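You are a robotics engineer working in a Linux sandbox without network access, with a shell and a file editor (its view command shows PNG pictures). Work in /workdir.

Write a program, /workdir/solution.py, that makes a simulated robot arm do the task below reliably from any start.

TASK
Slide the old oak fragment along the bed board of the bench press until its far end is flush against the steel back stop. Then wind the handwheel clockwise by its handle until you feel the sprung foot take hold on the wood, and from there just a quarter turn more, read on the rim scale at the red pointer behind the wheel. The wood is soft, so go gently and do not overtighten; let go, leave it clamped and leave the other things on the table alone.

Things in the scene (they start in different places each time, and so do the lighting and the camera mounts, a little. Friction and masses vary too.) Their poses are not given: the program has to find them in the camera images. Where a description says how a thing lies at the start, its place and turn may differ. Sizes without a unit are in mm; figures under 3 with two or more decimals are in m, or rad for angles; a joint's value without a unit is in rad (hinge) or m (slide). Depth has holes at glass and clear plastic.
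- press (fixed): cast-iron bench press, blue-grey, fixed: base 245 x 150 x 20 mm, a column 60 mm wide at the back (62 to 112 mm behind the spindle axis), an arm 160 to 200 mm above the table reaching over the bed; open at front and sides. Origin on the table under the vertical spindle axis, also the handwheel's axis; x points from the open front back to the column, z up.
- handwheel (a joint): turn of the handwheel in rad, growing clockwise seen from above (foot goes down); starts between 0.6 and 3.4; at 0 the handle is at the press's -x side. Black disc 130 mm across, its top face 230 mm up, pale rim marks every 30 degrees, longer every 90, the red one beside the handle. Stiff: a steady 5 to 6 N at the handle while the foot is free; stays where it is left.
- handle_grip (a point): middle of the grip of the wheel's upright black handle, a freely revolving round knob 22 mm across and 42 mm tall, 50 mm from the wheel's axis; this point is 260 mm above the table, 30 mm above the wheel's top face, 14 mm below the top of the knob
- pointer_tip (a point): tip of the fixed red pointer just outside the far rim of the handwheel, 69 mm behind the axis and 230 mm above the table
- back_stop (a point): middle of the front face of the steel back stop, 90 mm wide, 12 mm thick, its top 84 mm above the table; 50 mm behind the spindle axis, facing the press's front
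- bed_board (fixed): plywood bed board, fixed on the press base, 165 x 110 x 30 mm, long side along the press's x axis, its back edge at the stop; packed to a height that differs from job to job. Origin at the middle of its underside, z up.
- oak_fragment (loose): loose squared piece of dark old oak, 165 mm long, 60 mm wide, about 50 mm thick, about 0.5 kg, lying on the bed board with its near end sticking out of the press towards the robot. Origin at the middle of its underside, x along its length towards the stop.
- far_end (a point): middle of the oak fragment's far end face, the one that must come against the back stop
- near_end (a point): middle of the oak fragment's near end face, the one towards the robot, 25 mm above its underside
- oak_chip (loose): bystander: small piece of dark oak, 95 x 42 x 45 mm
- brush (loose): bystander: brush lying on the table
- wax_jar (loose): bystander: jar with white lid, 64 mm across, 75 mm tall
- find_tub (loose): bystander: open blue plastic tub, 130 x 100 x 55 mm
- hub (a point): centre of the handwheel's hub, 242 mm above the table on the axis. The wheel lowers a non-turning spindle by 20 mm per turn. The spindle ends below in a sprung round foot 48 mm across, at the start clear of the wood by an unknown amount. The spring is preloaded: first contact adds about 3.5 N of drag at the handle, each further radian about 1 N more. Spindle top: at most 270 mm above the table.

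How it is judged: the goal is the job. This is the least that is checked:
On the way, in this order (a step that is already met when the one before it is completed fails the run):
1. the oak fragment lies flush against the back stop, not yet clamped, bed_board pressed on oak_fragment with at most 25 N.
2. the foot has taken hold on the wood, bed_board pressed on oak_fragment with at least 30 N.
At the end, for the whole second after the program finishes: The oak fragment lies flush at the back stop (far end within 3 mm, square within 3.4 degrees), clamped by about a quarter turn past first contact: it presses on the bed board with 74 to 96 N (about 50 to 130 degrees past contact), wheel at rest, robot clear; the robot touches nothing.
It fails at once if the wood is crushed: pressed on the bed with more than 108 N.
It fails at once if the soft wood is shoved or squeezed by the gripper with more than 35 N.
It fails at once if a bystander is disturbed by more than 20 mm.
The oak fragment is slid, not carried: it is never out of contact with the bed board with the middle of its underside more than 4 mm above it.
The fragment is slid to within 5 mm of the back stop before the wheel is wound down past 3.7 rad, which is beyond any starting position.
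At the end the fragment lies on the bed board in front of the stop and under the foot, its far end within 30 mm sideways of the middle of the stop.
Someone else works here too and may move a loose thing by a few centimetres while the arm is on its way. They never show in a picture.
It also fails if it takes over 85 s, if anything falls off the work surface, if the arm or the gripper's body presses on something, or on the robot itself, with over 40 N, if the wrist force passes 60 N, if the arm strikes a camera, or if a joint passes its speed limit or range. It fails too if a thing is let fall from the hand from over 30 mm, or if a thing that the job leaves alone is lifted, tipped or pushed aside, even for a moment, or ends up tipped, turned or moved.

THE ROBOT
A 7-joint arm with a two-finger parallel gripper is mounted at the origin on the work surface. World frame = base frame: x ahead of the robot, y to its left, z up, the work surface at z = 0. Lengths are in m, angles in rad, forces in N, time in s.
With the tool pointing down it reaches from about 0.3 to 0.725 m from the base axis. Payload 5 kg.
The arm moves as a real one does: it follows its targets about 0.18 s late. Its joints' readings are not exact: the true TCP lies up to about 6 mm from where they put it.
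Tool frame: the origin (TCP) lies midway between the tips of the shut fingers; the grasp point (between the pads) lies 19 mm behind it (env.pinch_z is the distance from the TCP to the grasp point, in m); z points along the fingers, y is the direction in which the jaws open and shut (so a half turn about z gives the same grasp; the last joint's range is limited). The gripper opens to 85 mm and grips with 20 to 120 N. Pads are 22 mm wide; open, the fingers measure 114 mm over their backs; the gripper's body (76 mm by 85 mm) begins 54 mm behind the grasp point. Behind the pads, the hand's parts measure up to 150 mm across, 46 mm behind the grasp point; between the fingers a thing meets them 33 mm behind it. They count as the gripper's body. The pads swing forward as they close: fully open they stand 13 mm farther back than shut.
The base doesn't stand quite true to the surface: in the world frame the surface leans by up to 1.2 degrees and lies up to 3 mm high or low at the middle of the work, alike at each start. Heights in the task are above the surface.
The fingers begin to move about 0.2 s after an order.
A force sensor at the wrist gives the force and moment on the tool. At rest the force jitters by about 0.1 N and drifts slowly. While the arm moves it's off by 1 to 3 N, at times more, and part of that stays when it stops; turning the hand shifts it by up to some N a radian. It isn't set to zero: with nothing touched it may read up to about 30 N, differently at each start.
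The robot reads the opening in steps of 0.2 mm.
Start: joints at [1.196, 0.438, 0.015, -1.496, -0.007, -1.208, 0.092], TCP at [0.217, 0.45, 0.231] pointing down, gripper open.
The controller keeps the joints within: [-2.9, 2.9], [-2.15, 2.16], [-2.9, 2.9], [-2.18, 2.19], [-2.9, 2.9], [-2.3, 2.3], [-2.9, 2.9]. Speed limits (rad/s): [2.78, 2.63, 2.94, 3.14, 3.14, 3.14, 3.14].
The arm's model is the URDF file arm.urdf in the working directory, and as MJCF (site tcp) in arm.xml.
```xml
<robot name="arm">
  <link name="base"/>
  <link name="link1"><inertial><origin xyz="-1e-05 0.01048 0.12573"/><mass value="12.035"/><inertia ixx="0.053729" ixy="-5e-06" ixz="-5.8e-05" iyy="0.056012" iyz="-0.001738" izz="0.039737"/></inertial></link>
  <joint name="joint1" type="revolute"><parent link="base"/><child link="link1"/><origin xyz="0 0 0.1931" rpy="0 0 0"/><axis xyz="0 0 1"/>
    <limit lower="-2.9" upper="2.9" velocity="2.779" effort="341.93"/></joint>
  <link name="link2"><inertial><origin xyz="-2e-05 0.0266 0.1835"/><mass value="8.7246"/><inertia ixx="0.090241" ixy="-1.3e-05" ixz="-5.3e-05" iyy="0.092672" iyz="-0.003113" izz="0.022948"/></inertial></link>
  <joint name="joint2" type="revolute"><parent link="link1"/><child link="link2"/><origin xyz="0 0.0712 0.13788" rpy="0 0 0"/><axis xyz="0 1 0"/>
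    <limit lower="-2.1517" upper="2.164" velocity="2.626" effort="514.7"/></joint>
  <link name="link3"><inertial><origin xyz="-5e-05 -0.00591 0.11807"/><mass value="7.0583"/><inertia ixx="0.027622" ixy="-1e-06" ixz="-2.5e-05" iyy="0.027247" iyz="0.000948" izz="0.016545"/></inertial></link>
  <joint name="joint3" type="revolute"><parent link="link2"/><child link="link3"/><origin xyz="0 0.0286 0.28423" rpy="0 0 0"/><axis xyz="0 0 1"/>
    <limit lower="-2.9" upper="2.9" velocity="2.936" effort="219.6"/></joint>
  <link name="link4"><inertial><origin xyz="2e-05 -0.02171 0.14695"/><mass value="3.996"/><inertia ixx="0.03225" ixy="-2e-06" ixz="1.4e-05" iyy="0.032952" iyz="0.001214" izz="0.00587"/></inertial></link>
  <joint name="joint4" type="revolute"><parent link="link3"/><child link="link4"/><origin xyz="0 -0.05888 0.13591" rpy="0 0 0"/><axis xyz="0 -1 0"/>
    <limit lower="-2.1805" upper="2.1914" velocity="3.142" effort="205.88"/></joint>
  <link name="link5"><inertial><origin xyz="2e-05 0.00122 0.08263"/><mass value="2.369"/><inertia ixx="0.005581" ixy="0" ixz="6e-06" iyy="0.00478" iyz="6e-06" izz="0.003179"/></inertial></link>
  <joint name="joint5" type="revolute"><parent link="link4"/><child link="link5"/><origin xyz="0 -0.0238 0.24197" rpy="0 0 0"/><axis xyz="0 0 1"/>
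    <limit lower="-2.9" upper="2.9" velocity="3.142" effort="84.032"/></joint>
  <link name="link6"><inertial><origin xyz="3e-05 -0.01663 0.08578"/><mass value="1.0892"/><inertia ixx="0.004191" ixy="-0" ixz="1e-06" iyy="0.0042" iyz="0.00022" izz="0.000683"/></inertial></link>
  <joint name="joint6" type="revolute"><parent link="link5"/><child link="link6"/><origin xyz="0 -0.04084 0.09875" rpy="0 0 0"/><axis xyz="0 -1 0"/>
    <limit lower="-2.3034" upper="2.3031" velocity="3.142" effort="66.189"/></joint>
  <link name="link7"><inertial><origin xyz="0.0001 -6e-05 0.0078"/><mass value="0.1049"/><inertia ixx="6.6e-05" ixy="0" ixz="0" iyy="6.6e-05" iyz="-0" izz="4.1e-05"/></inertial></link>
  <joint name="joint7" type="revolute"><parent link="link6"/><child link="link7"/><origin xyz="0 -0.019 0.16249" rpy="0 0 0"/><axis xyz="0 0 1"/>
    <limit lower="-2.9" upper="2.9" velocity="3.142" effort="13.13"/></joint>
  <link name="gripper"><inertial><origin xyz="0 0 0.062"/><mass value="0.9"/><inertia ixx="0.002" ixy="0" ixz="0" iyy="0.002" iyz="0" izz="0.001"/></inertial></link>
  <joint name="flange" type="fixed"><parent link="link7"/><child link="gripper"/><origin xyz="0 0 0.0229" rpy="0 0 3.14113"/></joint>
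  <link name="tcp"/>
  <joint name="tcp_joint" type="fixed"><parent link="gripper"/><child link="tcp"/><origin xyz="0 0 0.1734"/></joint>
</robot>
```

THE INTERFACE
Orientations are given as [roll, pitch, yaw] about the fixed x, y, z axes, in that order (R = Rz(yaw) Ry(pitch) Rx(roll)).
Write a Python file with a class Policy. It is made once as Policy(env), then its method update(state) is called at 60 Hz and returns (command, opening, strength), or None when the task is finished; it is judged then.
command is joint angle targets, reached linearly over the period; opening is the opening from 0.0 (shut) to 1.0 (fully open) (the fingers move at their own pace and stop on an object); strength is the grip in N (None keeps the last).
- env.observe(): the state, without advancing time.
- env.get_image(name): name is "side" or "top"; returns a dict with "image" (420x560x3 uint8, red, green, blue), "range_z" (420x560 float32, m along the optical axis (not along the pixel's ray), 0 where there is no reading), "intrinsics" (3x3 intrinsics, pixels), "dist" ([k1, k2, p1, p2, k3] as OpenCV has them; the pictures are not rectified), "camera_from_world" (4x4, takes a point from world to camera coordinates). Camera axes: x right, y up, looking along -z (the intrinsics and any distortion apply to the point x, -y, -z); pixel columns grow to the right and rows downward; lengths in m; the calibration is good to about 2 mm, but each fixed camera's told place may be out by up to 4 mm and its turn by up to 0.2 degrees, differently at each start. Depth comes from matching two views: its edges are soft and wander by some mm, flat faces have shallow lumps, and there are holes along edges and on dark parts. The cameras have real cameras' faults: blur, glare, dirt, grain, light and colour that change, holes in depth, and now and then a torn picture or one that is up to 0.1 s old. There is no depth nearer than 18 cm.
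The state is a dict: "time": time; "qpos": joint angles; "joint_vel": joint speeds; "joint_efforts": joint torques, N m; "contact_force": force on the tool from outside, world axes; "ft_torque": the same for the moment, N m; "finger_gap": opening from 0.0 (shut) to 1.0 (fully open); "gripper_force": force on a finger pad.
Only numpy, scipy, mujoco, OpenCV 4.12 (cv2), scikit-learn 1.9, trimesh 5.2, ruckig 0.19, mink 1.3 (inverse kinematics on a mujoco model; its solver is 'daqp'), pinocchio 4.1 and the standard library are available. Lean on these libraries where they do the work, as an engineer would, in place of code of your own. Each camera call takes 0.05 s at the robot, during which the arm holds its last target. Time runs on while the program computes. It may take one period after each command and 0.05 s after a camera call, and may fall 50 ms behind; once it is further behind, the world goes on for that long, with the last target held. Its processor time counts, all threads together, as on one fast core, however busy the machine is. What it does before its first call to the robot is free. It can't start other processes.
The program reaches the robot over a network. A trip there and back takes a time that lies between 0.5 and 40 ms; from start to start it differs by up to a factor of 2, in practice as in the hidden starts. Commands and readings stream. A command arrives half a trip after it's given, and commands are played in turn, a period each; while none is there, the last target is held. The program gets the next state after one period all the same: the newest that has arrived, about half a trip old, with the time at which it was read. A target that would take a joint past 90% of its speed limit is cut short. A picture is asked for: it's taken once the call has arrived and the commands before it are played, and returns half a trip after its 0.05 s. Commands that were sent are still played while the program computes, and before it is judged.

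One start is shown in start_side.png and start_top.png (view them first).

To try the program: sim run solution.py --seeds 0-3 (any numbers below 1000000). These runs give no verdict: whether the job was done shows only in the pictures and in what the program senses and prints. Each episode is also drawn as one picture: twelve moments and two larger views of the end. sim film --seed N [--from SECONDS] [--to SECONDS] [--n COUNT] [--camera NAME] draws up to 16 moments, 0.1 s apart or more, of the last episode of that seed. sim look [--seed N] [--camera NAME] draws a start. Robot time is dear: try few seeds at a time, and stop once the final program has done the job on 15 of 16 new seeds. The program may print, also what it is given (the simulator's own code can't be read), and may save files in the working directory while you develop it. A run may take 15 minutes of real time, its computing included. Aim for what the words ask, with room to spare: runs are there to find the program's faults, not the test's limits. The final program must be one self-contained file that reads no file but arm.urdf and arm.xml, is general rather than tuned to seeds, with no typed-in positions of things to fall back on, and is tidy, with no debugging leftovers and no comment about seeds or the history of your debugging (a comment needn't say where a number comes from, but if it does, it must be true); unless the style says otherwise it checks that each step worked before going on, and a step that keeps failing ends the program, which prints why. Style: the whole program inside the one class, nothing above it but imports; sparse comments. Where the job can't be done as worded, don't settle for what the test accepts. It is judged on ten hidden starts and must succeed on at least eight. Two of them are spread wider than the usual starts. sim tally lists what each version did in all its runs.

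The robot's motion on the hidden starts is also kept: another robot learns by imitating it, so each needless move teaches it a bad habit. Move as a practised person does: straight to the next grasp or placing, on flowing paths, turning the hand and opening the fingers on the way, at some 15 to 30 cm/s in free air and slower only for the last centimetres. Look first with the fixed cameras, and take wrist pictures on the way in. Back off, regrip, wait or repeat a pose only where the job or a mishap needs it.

View /workdir/start_side.png

View /workdir/start_top.png

```bash
cd /workdir; ls -la; cat arm.xml; sim --help; sim run --help; sim look --help; sim film --help; nproc
```

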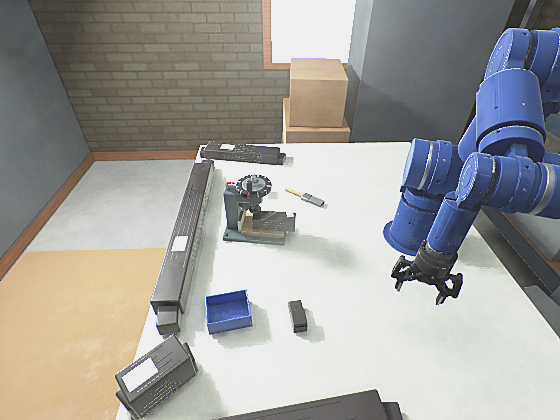

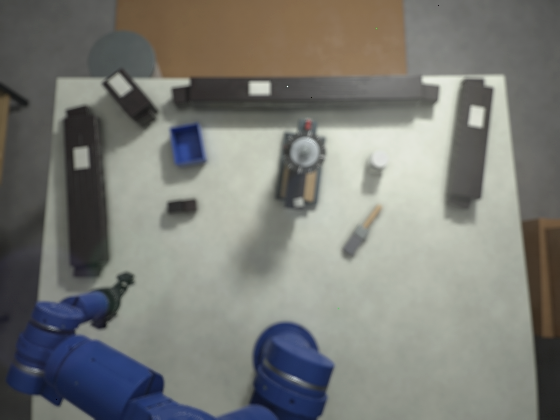

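```text
total 568
drwxr-xr-x  3 agent agent   4096 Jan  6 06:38 .
drwxr-xr-x 23 root  root    4096 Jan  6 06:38 ..
-rw-r--r--  1 agent agent   3484 Jan  1  1970 arm.urdf
-rw-r--r--  1 agent agent   2420 Jan  1  1970 arm.xml
drwxr-xr-x  2 agent agent   4096 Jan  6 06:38 pics
-rw-r--r--  1 agent agent 342737 Jan  1  1970 start_side.png
-rw-r--r--  1 agent agent 214996 Jan  1  1970 start_top.png
<mujoco model="arm">
  <compiler angle="radian" eulerseq="XYZ"/>
  <worldbody>
    <body name="link1" pos="0 0 0.1931" euler="0 0 0">
      <joint name="joint1" axis="0 0 1" range="-2.9 2.9" armature="19.1"/>
      <inertial pos="-1e-05 0.01048 0.12573" mass="12.035" fullinertia="0.053729 0.056012 0.039737 -5e-06 -5.8e-05 -0.001738"/>
      <body name="link2" pos="0 0.0712 0.13788" euler="0 0 0">
        <joint name="joint2" axis="0 1 0" range="-2.1517 2.164" armature="32.9"/>
        <inertial pos="-2e-05 0.0266 0.1835" mass="8.7246" fullinertia="0.090241 0.092672 0.022948 -1.3e-05 -5.3e-05 -0.003113"/>
        <body name="link3" pos="0 0.0286 0.28423" euler="0 0 0">
          <joint name="joint3" axis="0 0 1" range="-2.9 2.9" armature="10.7"/>
          <inertial pos="-5e-05 -0.00591 0.11807" mass="7.0583" fullinertia="0.027622 0.027247 0.016545 -1e-06 -2.5e-05 0.000948"/>
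          <body name="link4" pos="0 -0.05888 0.13591" euler="0 0 0">
            <joint name="joint4" axis="0 -1 0" range="-2.1805 2.1914" armature="6.31"/>
            <inertial pos="2e-05 -0.02171 0.14695" mass="3.996" fullinertia="0.03225 0.032952 0.00587 -2e-06 1.4e-05 0.001214"/>
            <body name="link5" pos="0 -0.0238 0.24197" euler="0 0 0">
              <joint name="joint5" axis="0 0 1" range="-2.9 2.9" armature="0.652"/>
              <inertial pos="2e-05 0.00122 0.08263" mass="2.369" fullinertia="0.005581 0.00478 0.003179 0 6e-06 6e-06"/>
              <body name="link6" pos="0 -0.04084 0.09875" euler="0 0 0">
                <joint name="joint6" axis="0 -1 0" range="-2.3034 2.3031" armature="0.427"/>
                <inertial pos="3e-05 -0.01663 0.08578" mass="1.0892" fullinertia="0.004191 0.0042 0.000683 -0 1e-06 0.00022"/>
                <body name="link7" pos="0 -0.019 0.16249" euler="0 0 0">
                  <joint name="joint7" axis="0 0 1" range="-2.9 2.9" armature="0.0923"/>
                  <inertial pos="0.0001 -6e-05 0.0078" mass="0.1049" fullinertia="6.6e-05 6.6e-05 4.1e-05 0 0 -0"/>
                  <body name="gripper" pos="0 0 0.0229" euler="0 0 3.14113">
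                    <inertial pos="0 0 0.062" mass="0.9" diaginertia="0.002 0.002 0.001"/>
                    <site name="tcp" pos="0 0 0.1734"/>
                  </body>
                </body>
              </body>
            </body>
          </body>
        </body>
      </body>
    </body>
  </worldbody>
</mujoco>usage: sim [-h] {run,look,film,tally} ...

positional arguments:
  {run,look,film,tally}

options:
  -h, --help            show this help message and exit
usage: sim run [-h] [--seeds SEEDS] [--film] program

positional arguments:
  program

options:
  -h, --help     show this help message and exit
  --seeds SEEDS
  --film
usage: sim look [-h] [--seed SEED] [--camera CAMERA]

options:
  -h, --help       show this help message and exit
  --seed SEED
  --camera CAMERA
usage: sim film [-h] [--seed SEED] [--from START] [--to STOP] [--n N]
                [--camera CAMERA]

options:
  -h, --help       show this help message and exit
  --seed SEED
  --from START
  --to STOP
  --n N
  --camera CAMERA
4
```

```bash
cd /workdir; mkdir -p dev data; cat > dev/cap.py <<'E'
import numpy as np, pickle, time, os
class Policy:
    def __init__(s, env):
        s.env=env
        print([a for a in dir(env) if not a.startswith('_')], env.pinch_z)
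        st=env.observe(); print(st)
        d={'state':st}
        for n in ('top','side'):
            d[n]=[env.get_image(n) for _ in range(4)]
        print(env.observe()['time'])
        k=len(os.listdir('/workdir/data'))
        pickle.dump(d,open('/workdir/data/c%03d_%d.pkl'%(k,os.getpid()),'wb'))
    def update(s,st): return None
E
time sim run dev/cap.py --seeds 0-5; ls data pics
```

```text
seed 0: ran (1.85 s)
  peaks (forces smoothed over 0.04 s; joint_speed as a share of its limit): {'wrist_N': 0.03, 'joint_speed': 0.0}
  printed:
    ['PlanningError', 'get_image', 'observe', 'pinch_z'] 0.0187
    {'time': 0.0, 'qpos': array([ 1.19631308,  0.4381273 ,  0.01509515, -1.49681267, -0.00671327,
           -1.20800762,  0.09170568]), 'joint_vel': array([-0.00258885, -0.00117592, -0.00222213,  0.00053498,  0.00101365,
            0.00277211,  0.00069807]), 'joint_efforts': array([-9.95803769e-01, -5.15667592e+01, -3.69701486e+00,  2.61543799e+01,
           -1.14082504e+00, -5.68638519e-03,  1.17749619e-02]), 'contact_force': array([  3.31438038,   6.4314895 , -10.77665176]), 'ft_torque': array([ 0.14879983, -0.19469704, -0.07393889]), 'gripper_force': 0.0, 'finger_gap': 1.0000819672131147}
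    0.5417
seed 1: ran (1.88 s)
  peaks (forces smoothed over 0.04 s; joint_speed as a share of its limit): {'wrist_N': 0.03, 'joint_speed': 0.0}
  printed:
    ['PlanningError', 'get_image', 'observe', 'pinch_z'] 0.0187
    {'time': 0.0, 'qpos': array([ 1.19631682,  0.43813073,  0.01508994, -1.4968164 , -0.00671222,
           -1.20799773,  0.09169829]), 'joint_vel': array([-0.0022028 , -0.00019547,  0.00281473,  0.00281887,  0.00134504,
            0.00076818,  0.00145442]), 'joint_efforts': array([-9.94093191e-01, -5.15540308e+01, -3.69089589e+00,  2.61695315e+01,
           -1.12948682e+00, -7.97817719e-04,  1.15756706e-02]), 'contact_force': array([ 0.97467724, -6.08765591, -2.77772712]), 'ft_torque': array([-0.05948953,  0.0118888 , -0.07704336]), 'gripper_force': 0.0, 'finger_gap': 1.0000819672131147}
    0.575
seed 2: ran (1.88 s)
  peaks (forces smoothed over 0.04 s; joint_speed as a share of its limit): {'wrist_N': 0.03, 'joint_speed': 0.0}
  printed:
    ['PlanningError', 'get_image', 'observe', 'pinch_z'] 0.0187
    {'time': 0.0, 'qpos': array([ 1.19632185,  0.43813085,  0.01509234, -1.49681302, -0.00671629,
           -1.20799473,  0.09170078]), 'joint_vel': array([ 0.0016969 ,  0.00085787,  0.00154643, -0.00138969,  0.00101914,
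           -0.00057889,  0.00063835]), 'joint_efforts': array([-9.96033392e-01, -5.15657140e+01, -3.70991938e+00,  2.61542411e+01,
           -1.13733798e+00, -4.82253208e-03, -1.99273092e-03]), 'contact_force': array([-0.24726005, -2.35568088, -9.23660932]), 'ft_torque': array([ 0.09595318,  0.12621825, -0.03715977]), 'gripper_force': 0.0, 'finger_gap': 1.0000819672131147}
    0.575
seed 3: ran (1.83 s)
  peaks (forces smoothed over 0.04 s; joint_speed as a share of its limit): {'wrist_N': 0.03, 'joint_speed': 0.0}
  printed:
    ['PlanningError', 'get_image', 'observe', 'pinch_z'] 0.0187
    {'time': 0.0, 'qpos': array([ 1.19631822,  0.43813018,  0.01508861, -1.49681345, -0.00670718,
           -1.2079997 ,  0.09170196]), 'joint_vel': array([ 0.00031884,  0.00137891, -0.00055669, -0.00077501, -0.00025991,
           -0.0028421 ,  0.00029407]), 'joint_efforts': array([-9.83110828e-01, -5.15602786e+01, -3.70327406e+00,  2.61426169e+01,
           -1.13766890e+00,  2.56530553e-03,  1.42321259e-02]), 'contact_force': array([ 3.02242159, -0.03502581,  0.23758004]), 'ft_torque': array([-0.00323456, -0.04610616, -0.02824425]), 'gripper_force': 0.0, 'finger_gap': 1.0000819672131147}
    0.525
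seed 4: ran (1.94 s)
  peaks (forces smoothed over 0.04 s; joint_speed as a share of its limit): {'wrist_N': 0.03, 'joint_speed': 0.0}
  printed:
    ['PlanningError', 'get_image', 'observe', 'pinch_z'] 0.0187
    {'time': 0.0, 'qpos': array([ 1.1963177 ,  0.43813088,  0.01509129, -1.49681045, -0.00671144,
           -1.20799995,  0.09169385]), 'joint_vel': array([-0.00071213, -0.00125491, -0.00124771,  0.00115761,  0.00075263,
           -0.0017646 ,  0.00028722]), 'joint_efforts': array([-9.91465613e-01, -5.15760151e+01, -3.70792540e+00,  2.61565753e+01,
           -1.14345917e+00,  1.19340451e-02, -5.07616537e-03]), 'contact_force': array([-7.49618692, -0.60615877, -2.27944413]), 'ft_torque': array([ 0.0252956 ,  0.21869408, -0.07092934]), 'gripper_force': 0.0, 'finger_gap': 1.0000819672131147}
    0.625
seed 5: ran (1.82 s)
  peaks (forces smoothed over 0.04 s; joint_speed as a share of its limit): {'wrist_N': 0.03, 'joint_speed': 0.0}
  printed:
    ['PlanningError', 'get_image', 'observe', 'pinch_z'] 0.0187
    {'time': 0.0, 'qpos': array([ 1.19631851,  0.43812692,  0.01509031, -1.49681915, -0.00671073,
           -1.20800465,  0.09169272]), 'joint_vel': array([-0.00124372, -0.00242275,  0.00076712,  0.00049382,  0.00090379,
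           -0.00456545, -0.00124343]), 'joint_efforts': array([-9.86156662e-01, -5.15791066e+01, -3.69625969e+00,  2.61367581e+01,
           -1.14575602e+00, -7.98359025e-03,  1.69691978e-02]), 'contact_force': array([ 1.49721416, -7.57398819, -1.47173372]), 'ft_torque': array([-0.45445479, -0.14744757,  0.32370974]), 'gripper_force': 0.0, 'finger_gap': 1.0000819672131147}
    0.5167
6 run
data:
c000_947.pkl
c001_942.pkl
c002_949.pkl
c003_945.pkl
c004_2694.pkl
c005_2697.pkl

pics:

real	0m12.943s
user	0m0.026s
sys	0m0.004s
```

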